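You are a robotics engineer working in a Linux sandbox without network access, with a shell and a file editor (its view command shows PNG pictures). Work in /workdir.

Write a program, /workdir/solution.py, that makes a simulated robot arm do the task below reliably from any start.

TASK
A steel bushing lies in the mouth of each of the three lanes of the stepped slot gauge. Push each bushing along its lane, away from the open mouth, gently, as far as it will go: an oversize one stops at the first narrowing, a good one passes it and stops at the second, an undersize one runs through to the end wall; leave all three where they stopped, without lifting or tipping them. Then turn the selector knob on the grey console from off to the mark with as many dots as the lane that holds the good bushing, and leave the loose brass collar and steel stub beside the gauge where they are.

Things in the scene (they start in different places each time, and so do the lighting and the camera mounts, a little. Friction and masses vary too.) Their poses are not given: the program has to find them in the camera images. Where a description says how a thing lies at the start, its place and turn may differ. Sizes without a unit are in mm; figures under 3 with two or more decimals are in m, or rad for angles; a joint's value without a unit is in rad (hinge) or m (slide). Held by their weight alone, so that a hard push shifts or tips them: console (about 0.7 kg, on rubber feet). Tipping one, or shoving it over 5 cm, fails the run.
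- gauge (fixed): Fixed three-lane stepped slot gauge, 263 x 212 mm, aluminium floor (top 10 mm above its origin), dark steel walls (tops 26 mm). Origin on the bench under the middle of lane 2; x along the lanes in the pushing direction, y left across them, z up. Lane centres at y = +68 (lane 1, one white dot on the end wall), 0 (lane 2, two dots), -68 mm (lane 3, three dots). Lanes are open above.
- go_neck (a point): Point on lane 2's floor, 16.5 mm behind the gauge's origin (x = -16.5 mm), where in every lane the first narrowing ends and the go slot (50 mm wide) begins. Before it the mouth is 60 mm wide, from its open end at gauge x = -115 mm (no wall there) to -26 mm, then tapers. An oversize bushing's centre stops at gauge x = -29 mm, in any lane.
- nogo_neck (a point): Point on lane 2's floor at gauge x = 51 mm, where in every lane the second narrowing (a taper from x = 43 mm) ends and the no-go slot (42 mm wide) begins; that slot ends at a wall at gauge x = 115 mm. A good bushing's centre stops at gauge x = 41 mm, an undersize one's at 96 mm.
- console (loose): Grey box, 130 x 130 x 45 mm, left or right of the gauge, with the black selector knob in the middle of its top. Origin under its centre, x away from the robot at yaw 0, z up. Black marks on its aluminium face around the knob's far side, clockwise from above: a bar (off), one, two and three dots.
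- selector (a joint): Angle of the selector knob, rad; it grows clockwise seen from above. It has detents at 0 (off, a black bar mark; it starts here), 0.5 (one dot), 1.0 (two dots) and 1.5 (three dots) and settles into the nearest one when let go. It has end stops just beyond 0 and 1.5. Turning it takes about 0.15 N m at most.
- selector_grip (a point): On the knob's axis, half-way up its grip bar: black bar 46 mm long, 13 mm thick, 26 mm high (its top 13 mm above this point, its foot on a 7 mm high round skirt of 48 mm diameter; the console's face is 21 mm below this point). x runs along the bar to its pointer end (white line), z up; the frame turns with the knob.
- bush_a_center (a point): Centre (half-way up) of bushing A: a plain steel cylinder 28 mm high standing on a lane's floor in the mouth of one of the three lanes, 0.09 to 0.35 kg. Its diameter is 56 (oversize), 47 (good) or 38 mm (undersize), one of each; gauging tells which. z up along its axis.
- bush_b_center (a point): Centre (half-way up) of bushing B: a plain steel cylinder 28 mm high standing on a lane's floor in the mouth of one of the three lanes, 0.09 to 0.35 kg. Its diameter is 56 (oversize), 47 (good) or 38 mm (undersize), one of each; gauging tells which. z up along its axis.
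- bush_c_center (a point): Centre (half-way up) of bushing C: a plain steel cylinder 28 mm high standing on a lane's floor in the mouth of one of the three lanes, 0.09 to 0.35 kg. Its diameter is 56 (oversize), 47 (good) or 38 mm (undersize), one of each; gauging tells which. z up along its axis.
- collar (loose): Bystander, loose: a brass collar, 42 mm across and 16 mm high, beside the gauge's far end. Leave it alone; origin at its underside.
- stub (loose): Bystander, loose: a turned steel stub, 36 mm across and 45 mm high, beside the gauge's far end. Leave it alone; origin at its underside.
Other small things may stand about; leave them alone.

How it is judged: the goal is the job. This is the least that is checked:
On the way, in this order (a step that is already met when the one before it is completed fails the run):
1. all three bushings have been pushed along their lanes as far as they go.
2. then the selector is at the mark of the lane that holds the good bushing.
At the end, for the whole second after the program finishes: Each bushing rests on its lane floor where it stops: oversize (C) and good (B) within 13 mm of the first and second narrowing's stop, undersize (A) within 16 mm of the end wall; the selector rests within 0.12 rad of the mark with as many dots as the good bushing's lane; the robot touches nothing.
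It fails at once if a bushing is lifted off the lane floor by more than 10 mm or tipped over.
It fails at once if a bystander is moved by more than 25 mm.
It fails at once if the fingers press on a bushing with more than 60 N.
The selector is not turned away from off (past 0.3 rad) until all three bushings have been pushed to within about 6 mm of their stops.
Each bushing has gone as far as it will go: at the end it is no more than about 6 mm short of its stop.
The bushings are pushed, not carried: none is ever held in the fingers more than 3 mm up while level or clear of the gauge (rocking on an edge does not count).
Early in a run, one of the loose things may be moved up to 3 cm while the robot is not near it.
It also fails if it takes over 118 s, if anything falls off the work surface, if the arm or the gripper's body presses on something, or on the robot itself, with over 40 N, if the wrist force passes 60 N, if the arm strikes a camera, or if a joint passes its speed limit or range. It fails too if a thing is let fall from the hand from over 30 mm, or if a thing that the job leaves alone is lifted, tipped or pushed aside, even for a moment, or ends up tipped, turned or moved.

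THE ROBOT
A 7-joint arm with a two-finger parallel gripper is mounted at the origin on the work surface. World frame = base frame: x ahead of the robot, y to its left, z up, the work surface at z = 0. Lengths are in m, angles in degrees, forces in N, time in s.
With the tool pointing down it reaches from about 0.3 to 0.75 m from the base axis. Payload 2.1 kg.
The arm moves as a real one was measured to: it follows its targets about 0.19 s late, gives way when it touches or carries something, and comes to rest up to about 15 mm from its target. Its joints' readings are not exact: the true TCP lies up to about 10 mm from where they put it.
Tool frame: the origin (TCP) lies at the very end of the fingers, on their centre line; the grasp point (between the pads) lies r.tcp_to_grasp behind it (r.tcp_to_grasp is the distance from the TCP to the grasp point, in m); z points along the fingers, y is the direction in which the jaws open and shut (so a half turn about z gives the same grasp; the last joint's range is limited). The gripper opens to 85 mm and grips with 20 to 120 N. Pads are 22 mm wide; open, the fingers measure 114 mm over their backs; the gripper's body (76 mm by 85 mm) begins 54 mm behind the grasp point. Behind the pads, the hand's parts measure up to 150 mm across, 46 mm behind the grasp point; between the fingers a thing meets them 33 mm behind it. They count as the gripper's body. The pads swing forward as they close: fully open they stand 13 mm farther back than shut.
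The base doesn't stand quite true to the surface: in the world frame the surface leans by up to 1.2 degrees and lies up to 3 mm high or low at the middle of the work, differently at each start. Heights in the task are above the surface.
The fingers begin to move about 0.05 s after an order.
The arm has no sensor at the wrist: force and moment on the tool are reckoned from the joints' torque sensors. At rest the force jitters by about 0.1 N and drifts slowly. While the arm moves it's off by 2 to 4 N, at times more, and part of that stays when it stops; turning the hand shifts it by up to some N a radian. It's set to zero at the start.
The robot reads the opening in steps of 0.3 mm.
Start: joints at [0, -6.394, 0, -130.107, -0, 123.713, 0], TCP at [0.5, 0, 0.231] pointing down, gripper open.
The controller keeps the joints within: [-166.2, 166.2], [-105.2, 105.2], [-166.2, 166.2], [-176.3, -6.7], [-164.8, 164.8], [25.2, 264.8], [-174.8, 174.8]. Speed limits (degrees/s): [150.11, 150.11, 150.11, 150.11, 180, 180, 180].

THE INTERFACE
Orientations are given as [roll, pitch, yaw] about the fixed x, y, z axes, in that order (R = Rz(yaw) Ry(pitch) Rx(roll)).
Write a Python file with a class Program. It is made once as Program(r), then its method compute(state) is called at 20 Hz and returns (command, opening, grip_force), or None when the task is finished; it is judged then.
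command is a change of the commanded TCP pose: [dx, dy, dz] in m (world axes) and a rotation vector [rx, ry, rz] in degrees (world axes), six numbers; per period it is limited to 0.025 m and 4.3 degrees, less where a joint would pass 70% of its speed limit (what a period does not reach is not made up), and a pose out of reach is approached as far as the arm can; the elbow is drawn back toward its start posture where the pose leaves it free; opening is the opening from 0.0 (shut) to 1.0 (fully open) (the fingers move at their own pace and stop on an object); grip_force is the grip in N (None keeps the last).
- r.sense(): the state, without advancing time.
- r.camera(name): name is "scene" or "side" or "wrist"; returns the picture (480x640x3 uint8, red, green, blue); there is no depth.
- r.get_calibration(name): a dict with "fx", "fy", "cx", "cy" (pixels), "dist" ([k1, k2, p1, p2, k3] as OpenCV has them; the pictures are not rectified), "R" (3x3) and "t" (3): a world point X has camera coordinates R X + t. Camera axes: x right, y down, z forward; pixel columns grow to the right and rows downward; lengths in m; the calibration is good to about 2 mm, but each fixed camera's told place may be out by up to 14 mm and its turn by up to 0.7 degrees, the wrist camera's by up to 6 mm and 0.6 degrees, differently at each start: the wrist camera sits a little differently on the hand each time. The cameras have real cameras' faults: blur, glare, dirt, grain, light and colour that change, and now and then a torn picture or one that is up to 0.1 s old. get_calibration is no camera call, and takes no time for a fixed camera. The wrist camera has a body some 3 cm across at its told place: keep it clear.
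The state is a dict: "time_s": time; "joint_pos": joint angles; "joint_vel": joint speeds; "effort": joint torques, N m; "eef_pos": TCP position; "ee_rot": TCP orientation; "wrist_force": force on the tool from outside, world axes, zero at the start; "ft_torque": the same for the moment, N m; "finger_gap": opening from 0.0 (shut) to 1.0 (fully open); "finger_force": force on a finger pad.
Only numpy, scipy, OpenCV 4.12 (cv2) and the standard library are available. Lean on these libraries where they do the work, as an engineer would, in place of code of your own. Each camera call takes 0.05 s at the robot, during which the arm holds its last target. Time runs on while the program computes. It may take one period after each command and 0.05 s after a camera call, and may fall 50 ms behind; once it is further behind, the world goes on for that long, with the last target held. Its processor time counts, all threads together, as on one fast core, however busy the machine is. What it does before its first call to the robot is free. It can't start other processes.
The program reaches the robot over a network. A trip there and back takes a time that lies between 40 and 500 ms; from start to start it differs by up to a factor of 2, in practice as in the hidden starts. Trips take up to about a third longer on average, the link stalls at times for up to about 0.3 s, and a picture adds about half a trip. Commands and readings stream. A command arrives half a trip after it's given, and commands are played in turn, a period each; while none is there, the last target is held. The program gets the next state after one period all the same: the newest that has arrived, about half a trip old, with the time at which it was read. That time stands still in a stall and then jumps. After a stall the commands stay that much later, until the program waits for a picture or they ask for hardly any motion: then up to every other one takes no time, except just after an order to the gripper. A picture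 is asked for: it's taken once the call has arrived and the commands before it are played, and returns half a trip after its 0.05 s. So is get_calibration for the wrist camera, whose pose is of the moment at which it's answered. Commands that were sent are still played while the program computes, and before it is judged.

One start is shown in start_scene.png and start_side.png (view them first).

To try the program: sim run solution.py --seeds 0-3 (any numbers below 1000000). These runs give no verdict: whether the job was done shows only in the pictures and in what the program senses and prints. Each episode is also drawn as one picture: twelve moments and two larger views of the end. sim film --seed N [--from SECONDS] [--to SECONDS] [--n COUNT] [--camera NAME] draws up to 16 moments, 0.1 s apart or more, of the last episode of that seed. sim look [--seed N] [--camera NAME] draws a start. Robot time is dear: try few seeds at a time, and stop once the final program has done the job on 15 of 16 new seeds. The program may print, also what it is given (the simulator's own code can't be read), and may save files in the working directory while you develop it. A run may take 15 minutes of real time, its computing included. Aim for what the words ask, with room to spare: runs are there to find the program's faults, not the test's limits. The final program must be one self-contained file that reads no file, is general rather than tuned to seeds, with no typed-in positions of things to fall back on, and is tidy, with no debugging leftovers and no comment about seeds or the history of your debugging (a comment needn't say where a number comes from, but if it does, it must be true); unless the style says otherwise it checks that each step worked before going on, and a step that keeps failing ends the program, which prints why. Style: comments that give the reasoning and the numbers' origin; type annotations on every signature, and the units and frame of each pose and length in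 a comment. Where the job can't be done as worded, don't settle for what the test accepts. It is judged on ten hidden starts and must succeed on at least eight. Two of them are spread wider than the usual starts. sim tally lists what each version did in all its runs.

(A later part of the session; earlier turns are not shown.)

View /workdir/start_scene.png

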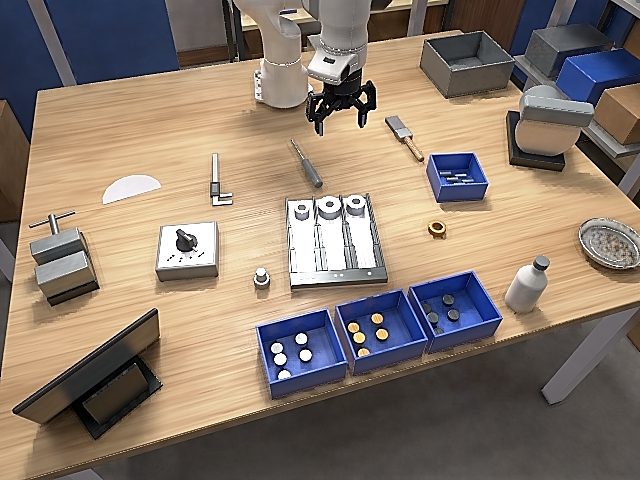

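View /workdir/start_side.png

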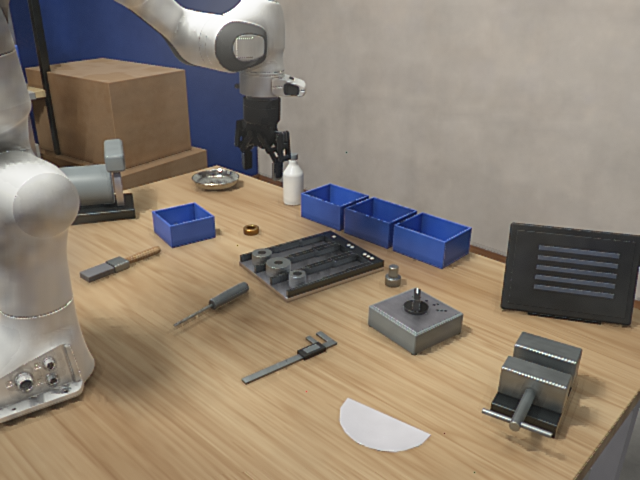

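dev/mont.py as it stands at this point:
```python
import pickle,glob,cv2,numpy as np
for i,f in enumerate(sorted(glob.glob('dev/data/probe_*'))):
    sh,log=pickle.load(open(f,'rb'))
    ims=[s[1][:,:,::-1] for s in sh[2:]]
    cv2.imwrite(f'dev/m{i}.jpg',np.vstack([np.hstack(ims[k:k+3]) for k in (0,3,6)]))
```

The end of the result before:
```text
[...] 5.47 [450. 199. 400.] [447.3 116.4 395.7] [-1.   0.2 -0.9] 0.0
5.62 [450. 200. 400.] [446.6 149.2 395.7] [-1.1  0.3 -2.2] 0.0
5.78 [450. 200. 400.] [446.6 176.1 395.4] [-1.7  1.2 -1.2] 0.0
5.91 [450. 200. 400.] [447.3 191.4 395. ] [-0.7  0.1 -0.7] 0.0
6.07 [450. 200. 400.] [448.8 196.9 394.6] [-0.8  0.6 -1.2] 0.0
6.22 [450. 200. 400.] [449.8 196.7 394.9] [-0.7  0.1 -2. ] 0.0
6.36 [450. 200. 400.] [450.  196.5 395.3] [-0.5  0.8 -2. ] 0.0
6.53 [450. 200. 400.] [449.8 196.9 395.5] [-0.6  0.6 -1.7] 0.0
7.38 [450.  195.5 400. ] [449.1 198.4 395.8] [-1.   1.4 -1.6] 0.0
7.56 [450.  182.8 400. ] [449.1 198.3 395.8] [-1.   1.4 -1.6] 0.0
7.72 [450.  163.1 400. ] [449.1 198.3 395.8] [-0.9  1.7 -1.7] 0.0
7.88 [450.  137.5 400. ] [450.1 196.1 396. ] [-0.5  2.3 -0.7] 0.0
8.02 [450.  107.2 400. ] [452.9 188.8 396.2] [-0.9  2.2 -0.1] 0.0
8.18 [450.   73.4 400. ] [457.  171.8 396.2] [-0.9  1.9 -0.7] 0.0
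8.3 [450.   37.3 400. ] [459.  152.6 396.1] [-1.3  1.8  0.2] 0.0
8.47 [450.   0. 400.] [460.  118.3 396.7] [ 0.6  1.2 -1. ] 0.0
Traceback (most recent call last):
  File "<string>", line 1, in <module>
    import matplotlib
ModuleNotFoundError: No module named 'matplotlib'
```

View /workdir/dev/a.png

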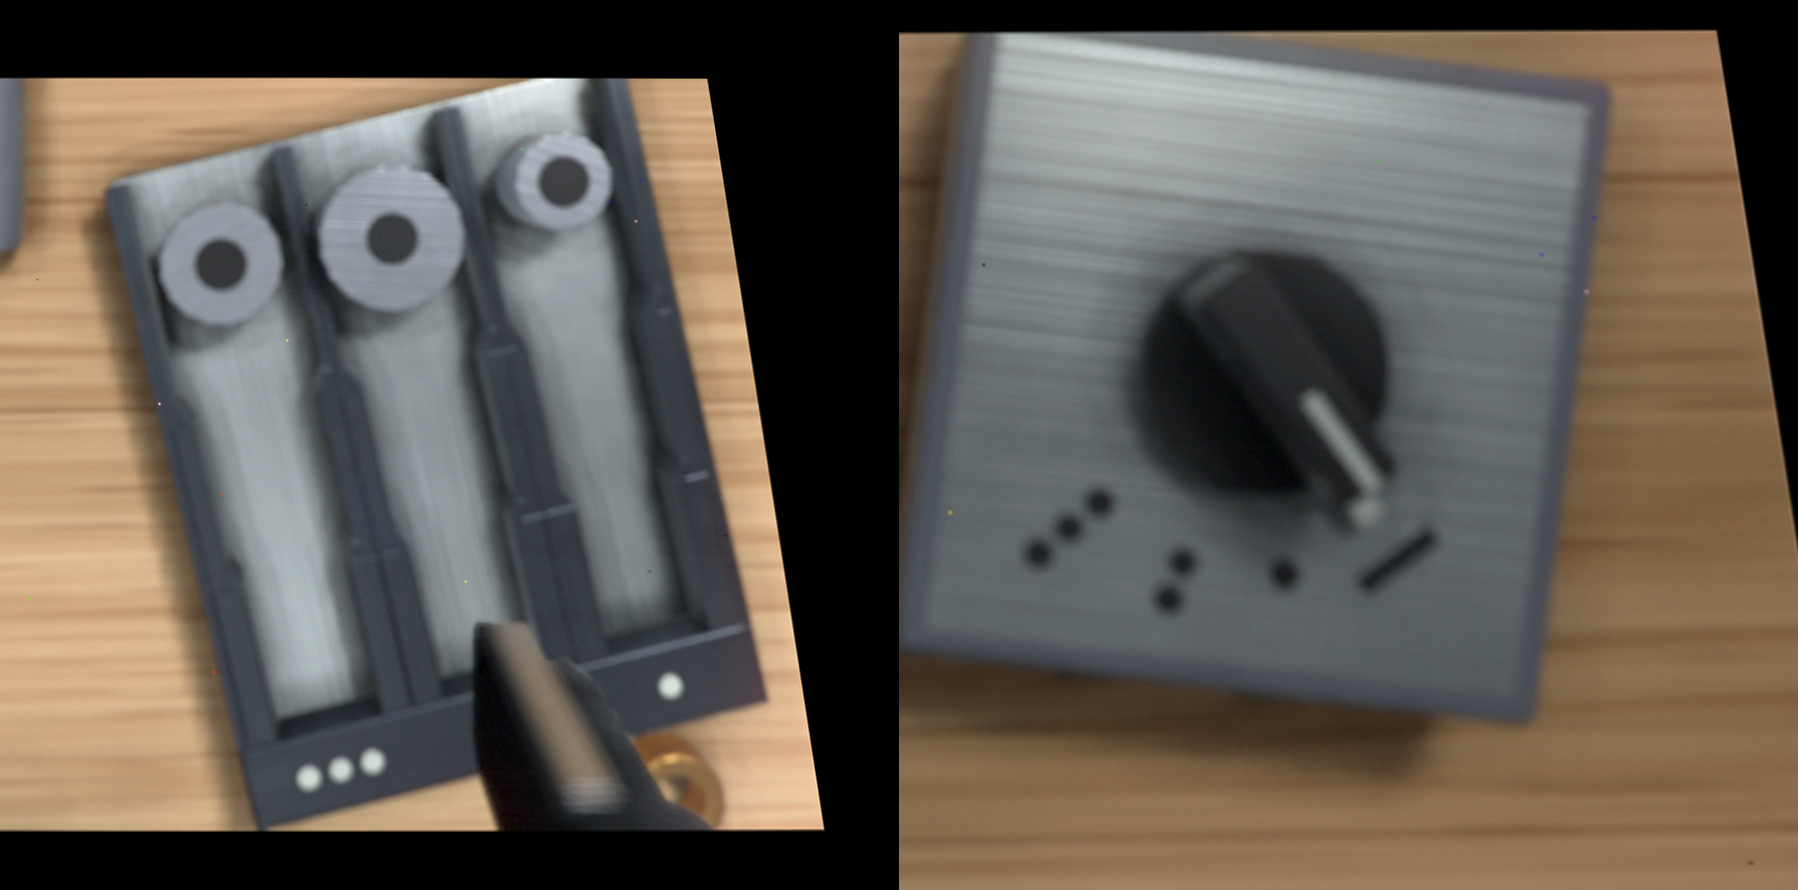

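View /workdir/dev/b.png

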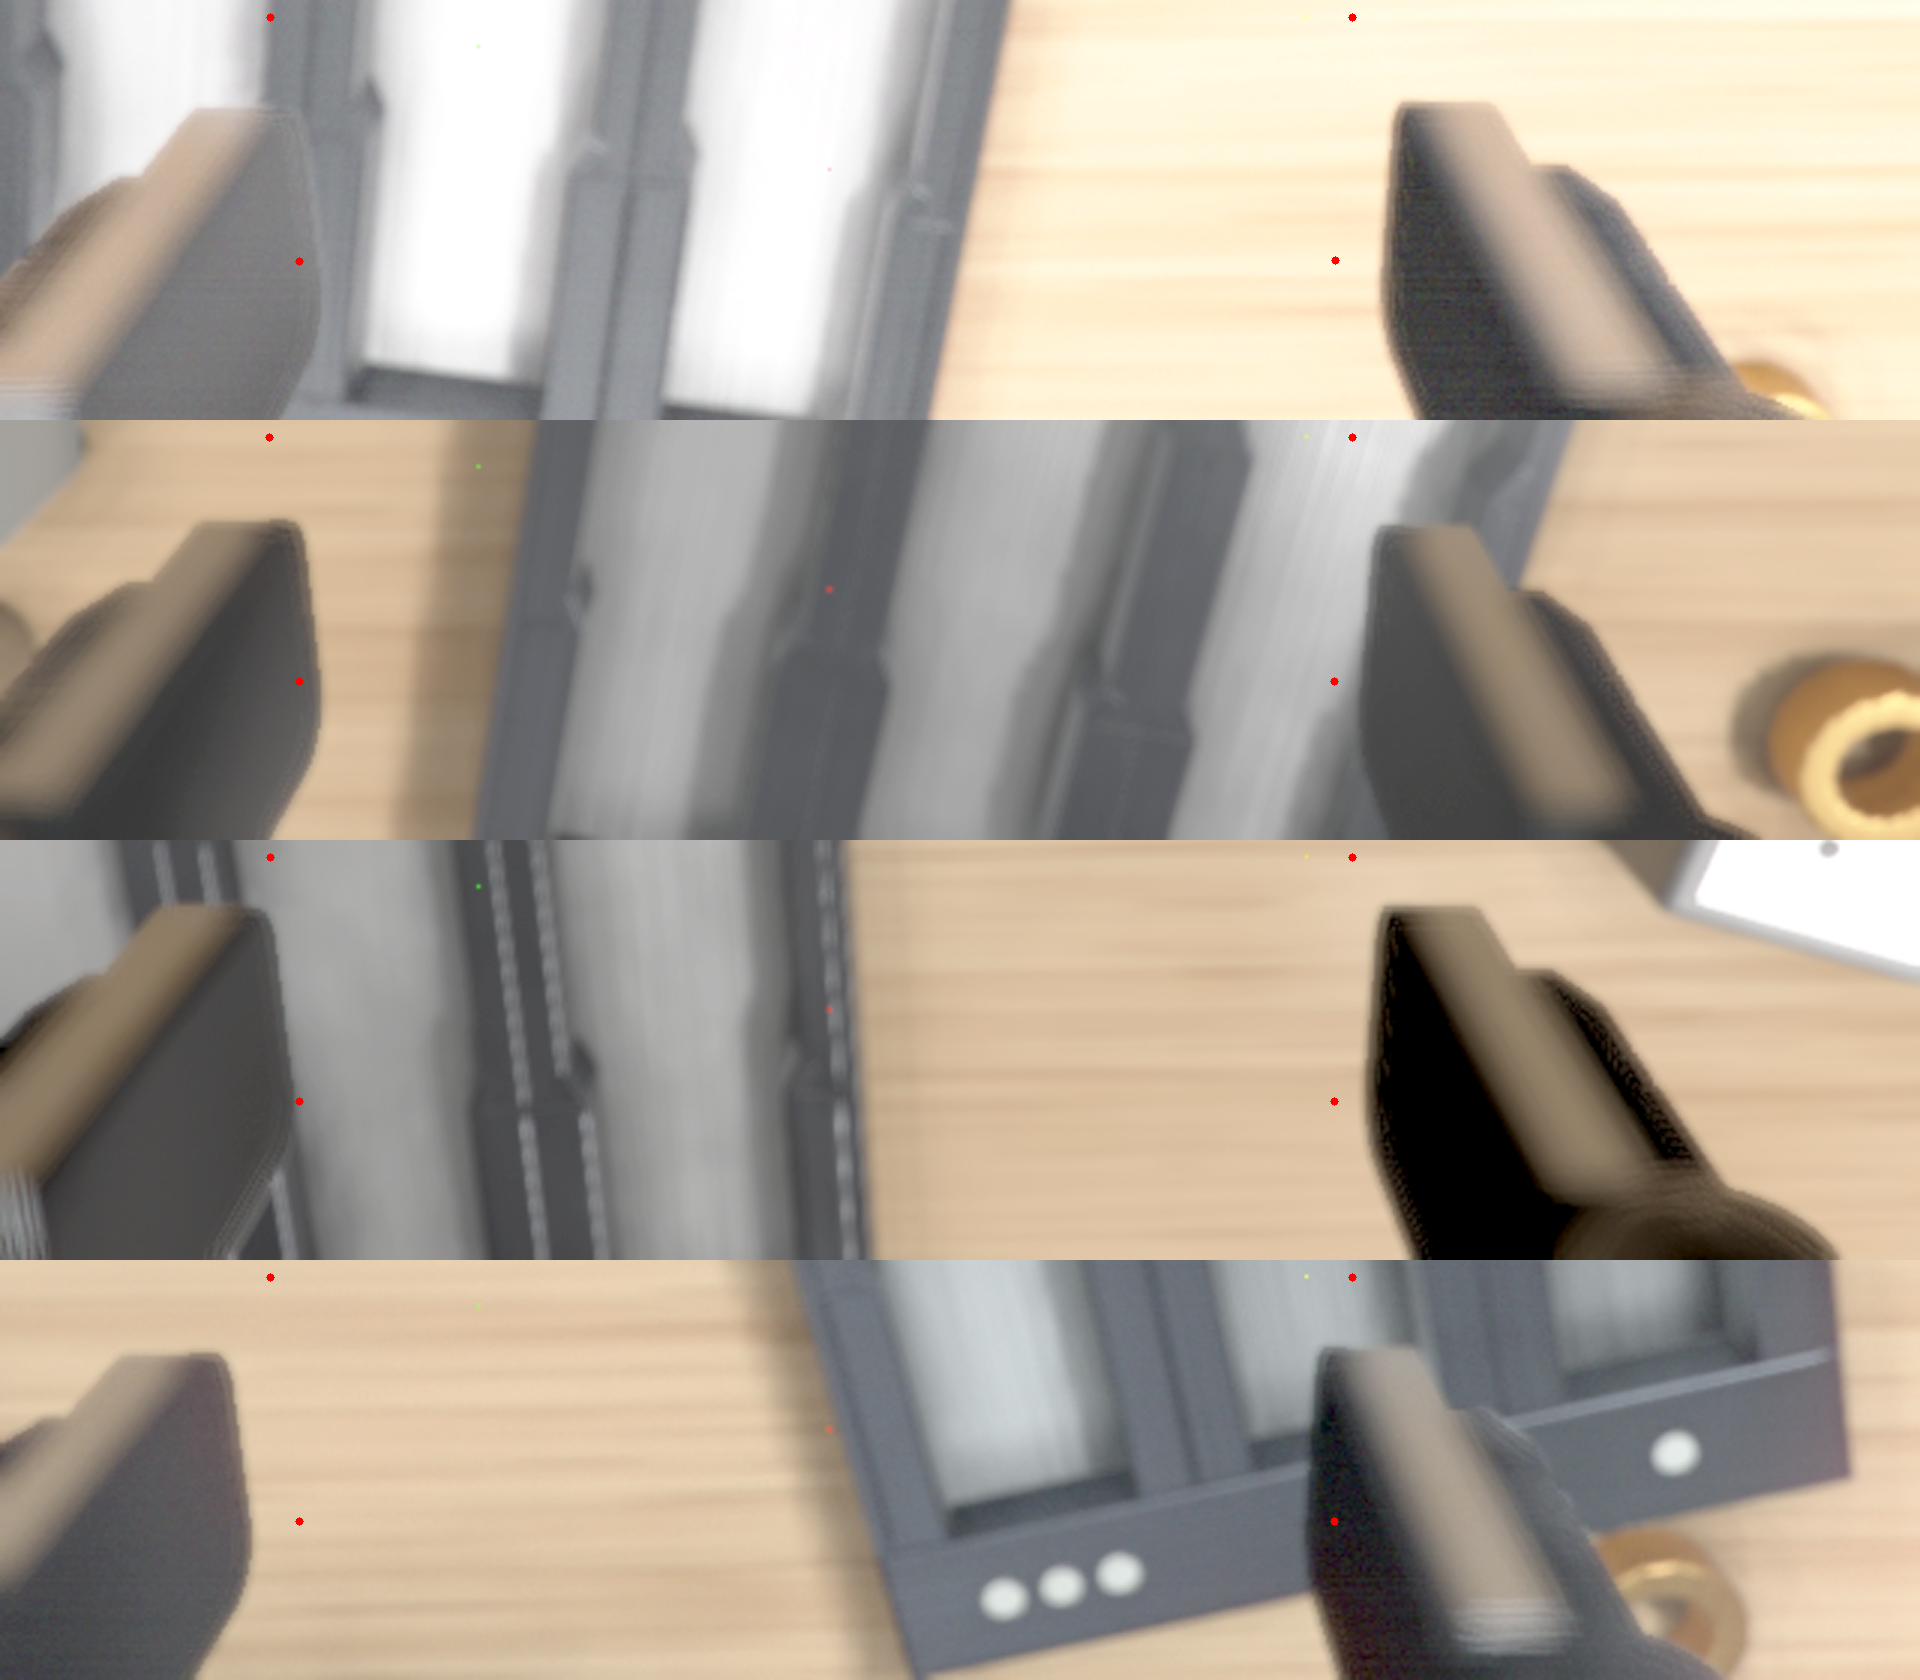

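```bash
cd /workdir; cat > dev/vis.py <<'E'
from __future__ import annotations
from dataclasses import dataclass
from itertools import permutations
import cv2, numpy as np
from scipy import ndimage
from scipy.optimize import least_squares
from scipy.spatial import cKDTree
from scipy.spatial.transform import Rotation
Array=np.ndarray
LANE_Y=np.array([.068,0,-.068]); WALL_Z=.026; BUSH_Z=.038; FACE_Z=.045
GAUGE_DOTS=np.array([(.130,y+.013*(i-n/2),WALL_Z) for n,y in enumerate(LANE_Y) for i in range(n+1)])
DIAL_DOTS=np.array([((.042+.008*i)*np.cos(.5*n),-(.042+.008*i)*np.sin(.5*n),FACE_Z) for n in (1,2,3) for i in range(n)])
@dataclass(frozen=True)
class Pose:
    rot: Rotation
    pos: Array
    def __call__(s,p): return s.rot.apply(p)+s.pos
    def __mul__(s,o): return Pose(s.rot*o.rot,s(o.pos))
    def inv(s): return Pose(s.rot.inv(),-s.rot.inv().apply(s.pos))
    def nudged(s,d): return s*Pose(Rotation.from_rotvec(d[3:]),d[:3])
    @property
    def yaw(s): return s.rot.as_euler('xyz')[2]
    def __repr__(s): return f"{np.round(s.pos*1e3,1)} {np.round(s.rot.as_euler('xyz',degrees=True),2)}"
WORLD=Pose(Rotation.identity(),np.zeros(3))
@dataclass
class View:
    image: Array
    K: Array
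    cam: Pose
    def project(s,p):
        q=s.cam.inv()(p)@s.K.T
        return q[...,:2]/q[...,2:]
    def top(s,frame,centre,half,res):
        to=s.cam.inv()*frame; M=to.rot.as_matrix()
        corner=np.array(centre)-[half[0],half[1],0]
        H=s.K@np.c_[M[:,0]*res,M[:,1]*res,to(corner)]
        im=cv2.warpPerspective(s.image,H,(int(2*half[0]/res),int(2*half[1]/res)),flags=cv2.WARP_INVERSE_MAP|cv2.INTER_LINEAR,borderMode=cv2.BORDER_REPLICATE)
        return im,corner
def discs(view,frame,centre,half,dia,sign,thr=.6):
    res=dia/9
    im,corner=view.top(frame,centre,half,res)
    g=cv2.cvtColor(im,cv2.COLOR_RGB2GRAY).astype(np.float32)*sign
    r=np.hypot(*np.mgrid[-7:8,-7:8])
    T=ndimage.gaussian_filter(np.clip(5-r,0,1),1).astype(np.float32)
    sc=cv2.matchTemplate(g,T,cv2.TM_CCOEFF_NORMED); amp=cv2.matchTemplate(g,T,cv2.TM_CCOEFF)/(T.var()*T.size)
    pk=(sc==cv2.dilate(sc,np.ones((7,7))))&(sc>thr)&(amp>12)
    v,u=np.nonzero(pk[1:-1,1:-1]); v+=1;u+=1
    def sub(a,b,c): return .5*(a-c)/(a-2*b+c-1e-9)
    xy=np.c_[u+7+sub(sc[v,u-1],sc[v,u],sc[v,u+1]),v+7+sub(sc[v-1,u],sc[v,u],sc[v+1,u]),0*u]
    return corner+xy*res, sc[v,u], amp[v,u]
def mkview(s):
    n,im,c,st,p=s
    K=np.array([[c['fx'],0,c['cx']],[0,c['fy'],c['cy']],[0,0,1]])
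    return View(cv2.undistort(im,K,c['dist']),K,Pose(Rotation.from_matrix(c['R']),c['t']).inv())
if __name__=='__main__':
    import pickle,glob,time
    out=[]
    for f in sorted(glob.glob('dev/data/probe_*')):
        sh,_=pickle.load(open(f,'rb')); row=[]
        for s in sh[3:6]:
            v=mkview(s); im=v.image[:,:,::-1].copy(); c=s[3]['eef_pos']
            for z,d,sg,col in ((WALL_Z,.009,1,(0,0,255)),(BUSH_Z,.019,-1,(0,255,0)),(FACE_Z,.005,-1,(255,0,255))):
                t=time.process_time(); P,sc,amp=discs(v,WORLD,(c[0]+.08,c[1],z),(.2,.25),d,sg); print(d,len(P),round(time.process_time()-t,3),end='; ')
                for q,a in zip(v.project(P) if len(P) else [],sc):
                    cv2.circle(im,tuple(int(x) for x in q),2 if a<.75 else 5,col,1)
            print(); row.append(im)
        out.append(np.hstack(row))
    cv2.imwrite('dev/a.png',np.vstack(out))
E
python3 dev/vis.py
```

View /workdir/dev/a.png

```text
0.009 21 0.022; 0.019 19 0.004; 0.005 57 0.052; 
0.009 15 0.015; 0.019 14 0.004; 0.005 55 0.051; 
0.009 10 0.015; 0.019 20 0.004; 0.005 59 0.051; 
0.009 17 0.016; 0.019 19 0.003; 0.005 50 0.05; 
0.009 32 0.019; 0.019 11 0.004; 0.005 66 0.055; 
0.009 10 0.011; 0.019 8 0.003; 0.005 38 0.045; 
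0.009 11 0.013; 0.019 20 0.003; 0.005 51 0.051; 
0.009 5 0.013; 0.019 3 0.003; 0.005 25 0.041; 
0.009 24 0.012; 0.019 12 0.003; 0.005 65 0.042; 
0.009 24 0.016; 0.019 13 0.003; 0.005 54 0.046; 
0.009 23 0.015; 0.019 19 0.004; 0.005 75 0.048; 
0.009 27 0.014; 0.019 14 0.004; 0.005 44 0.049;
```

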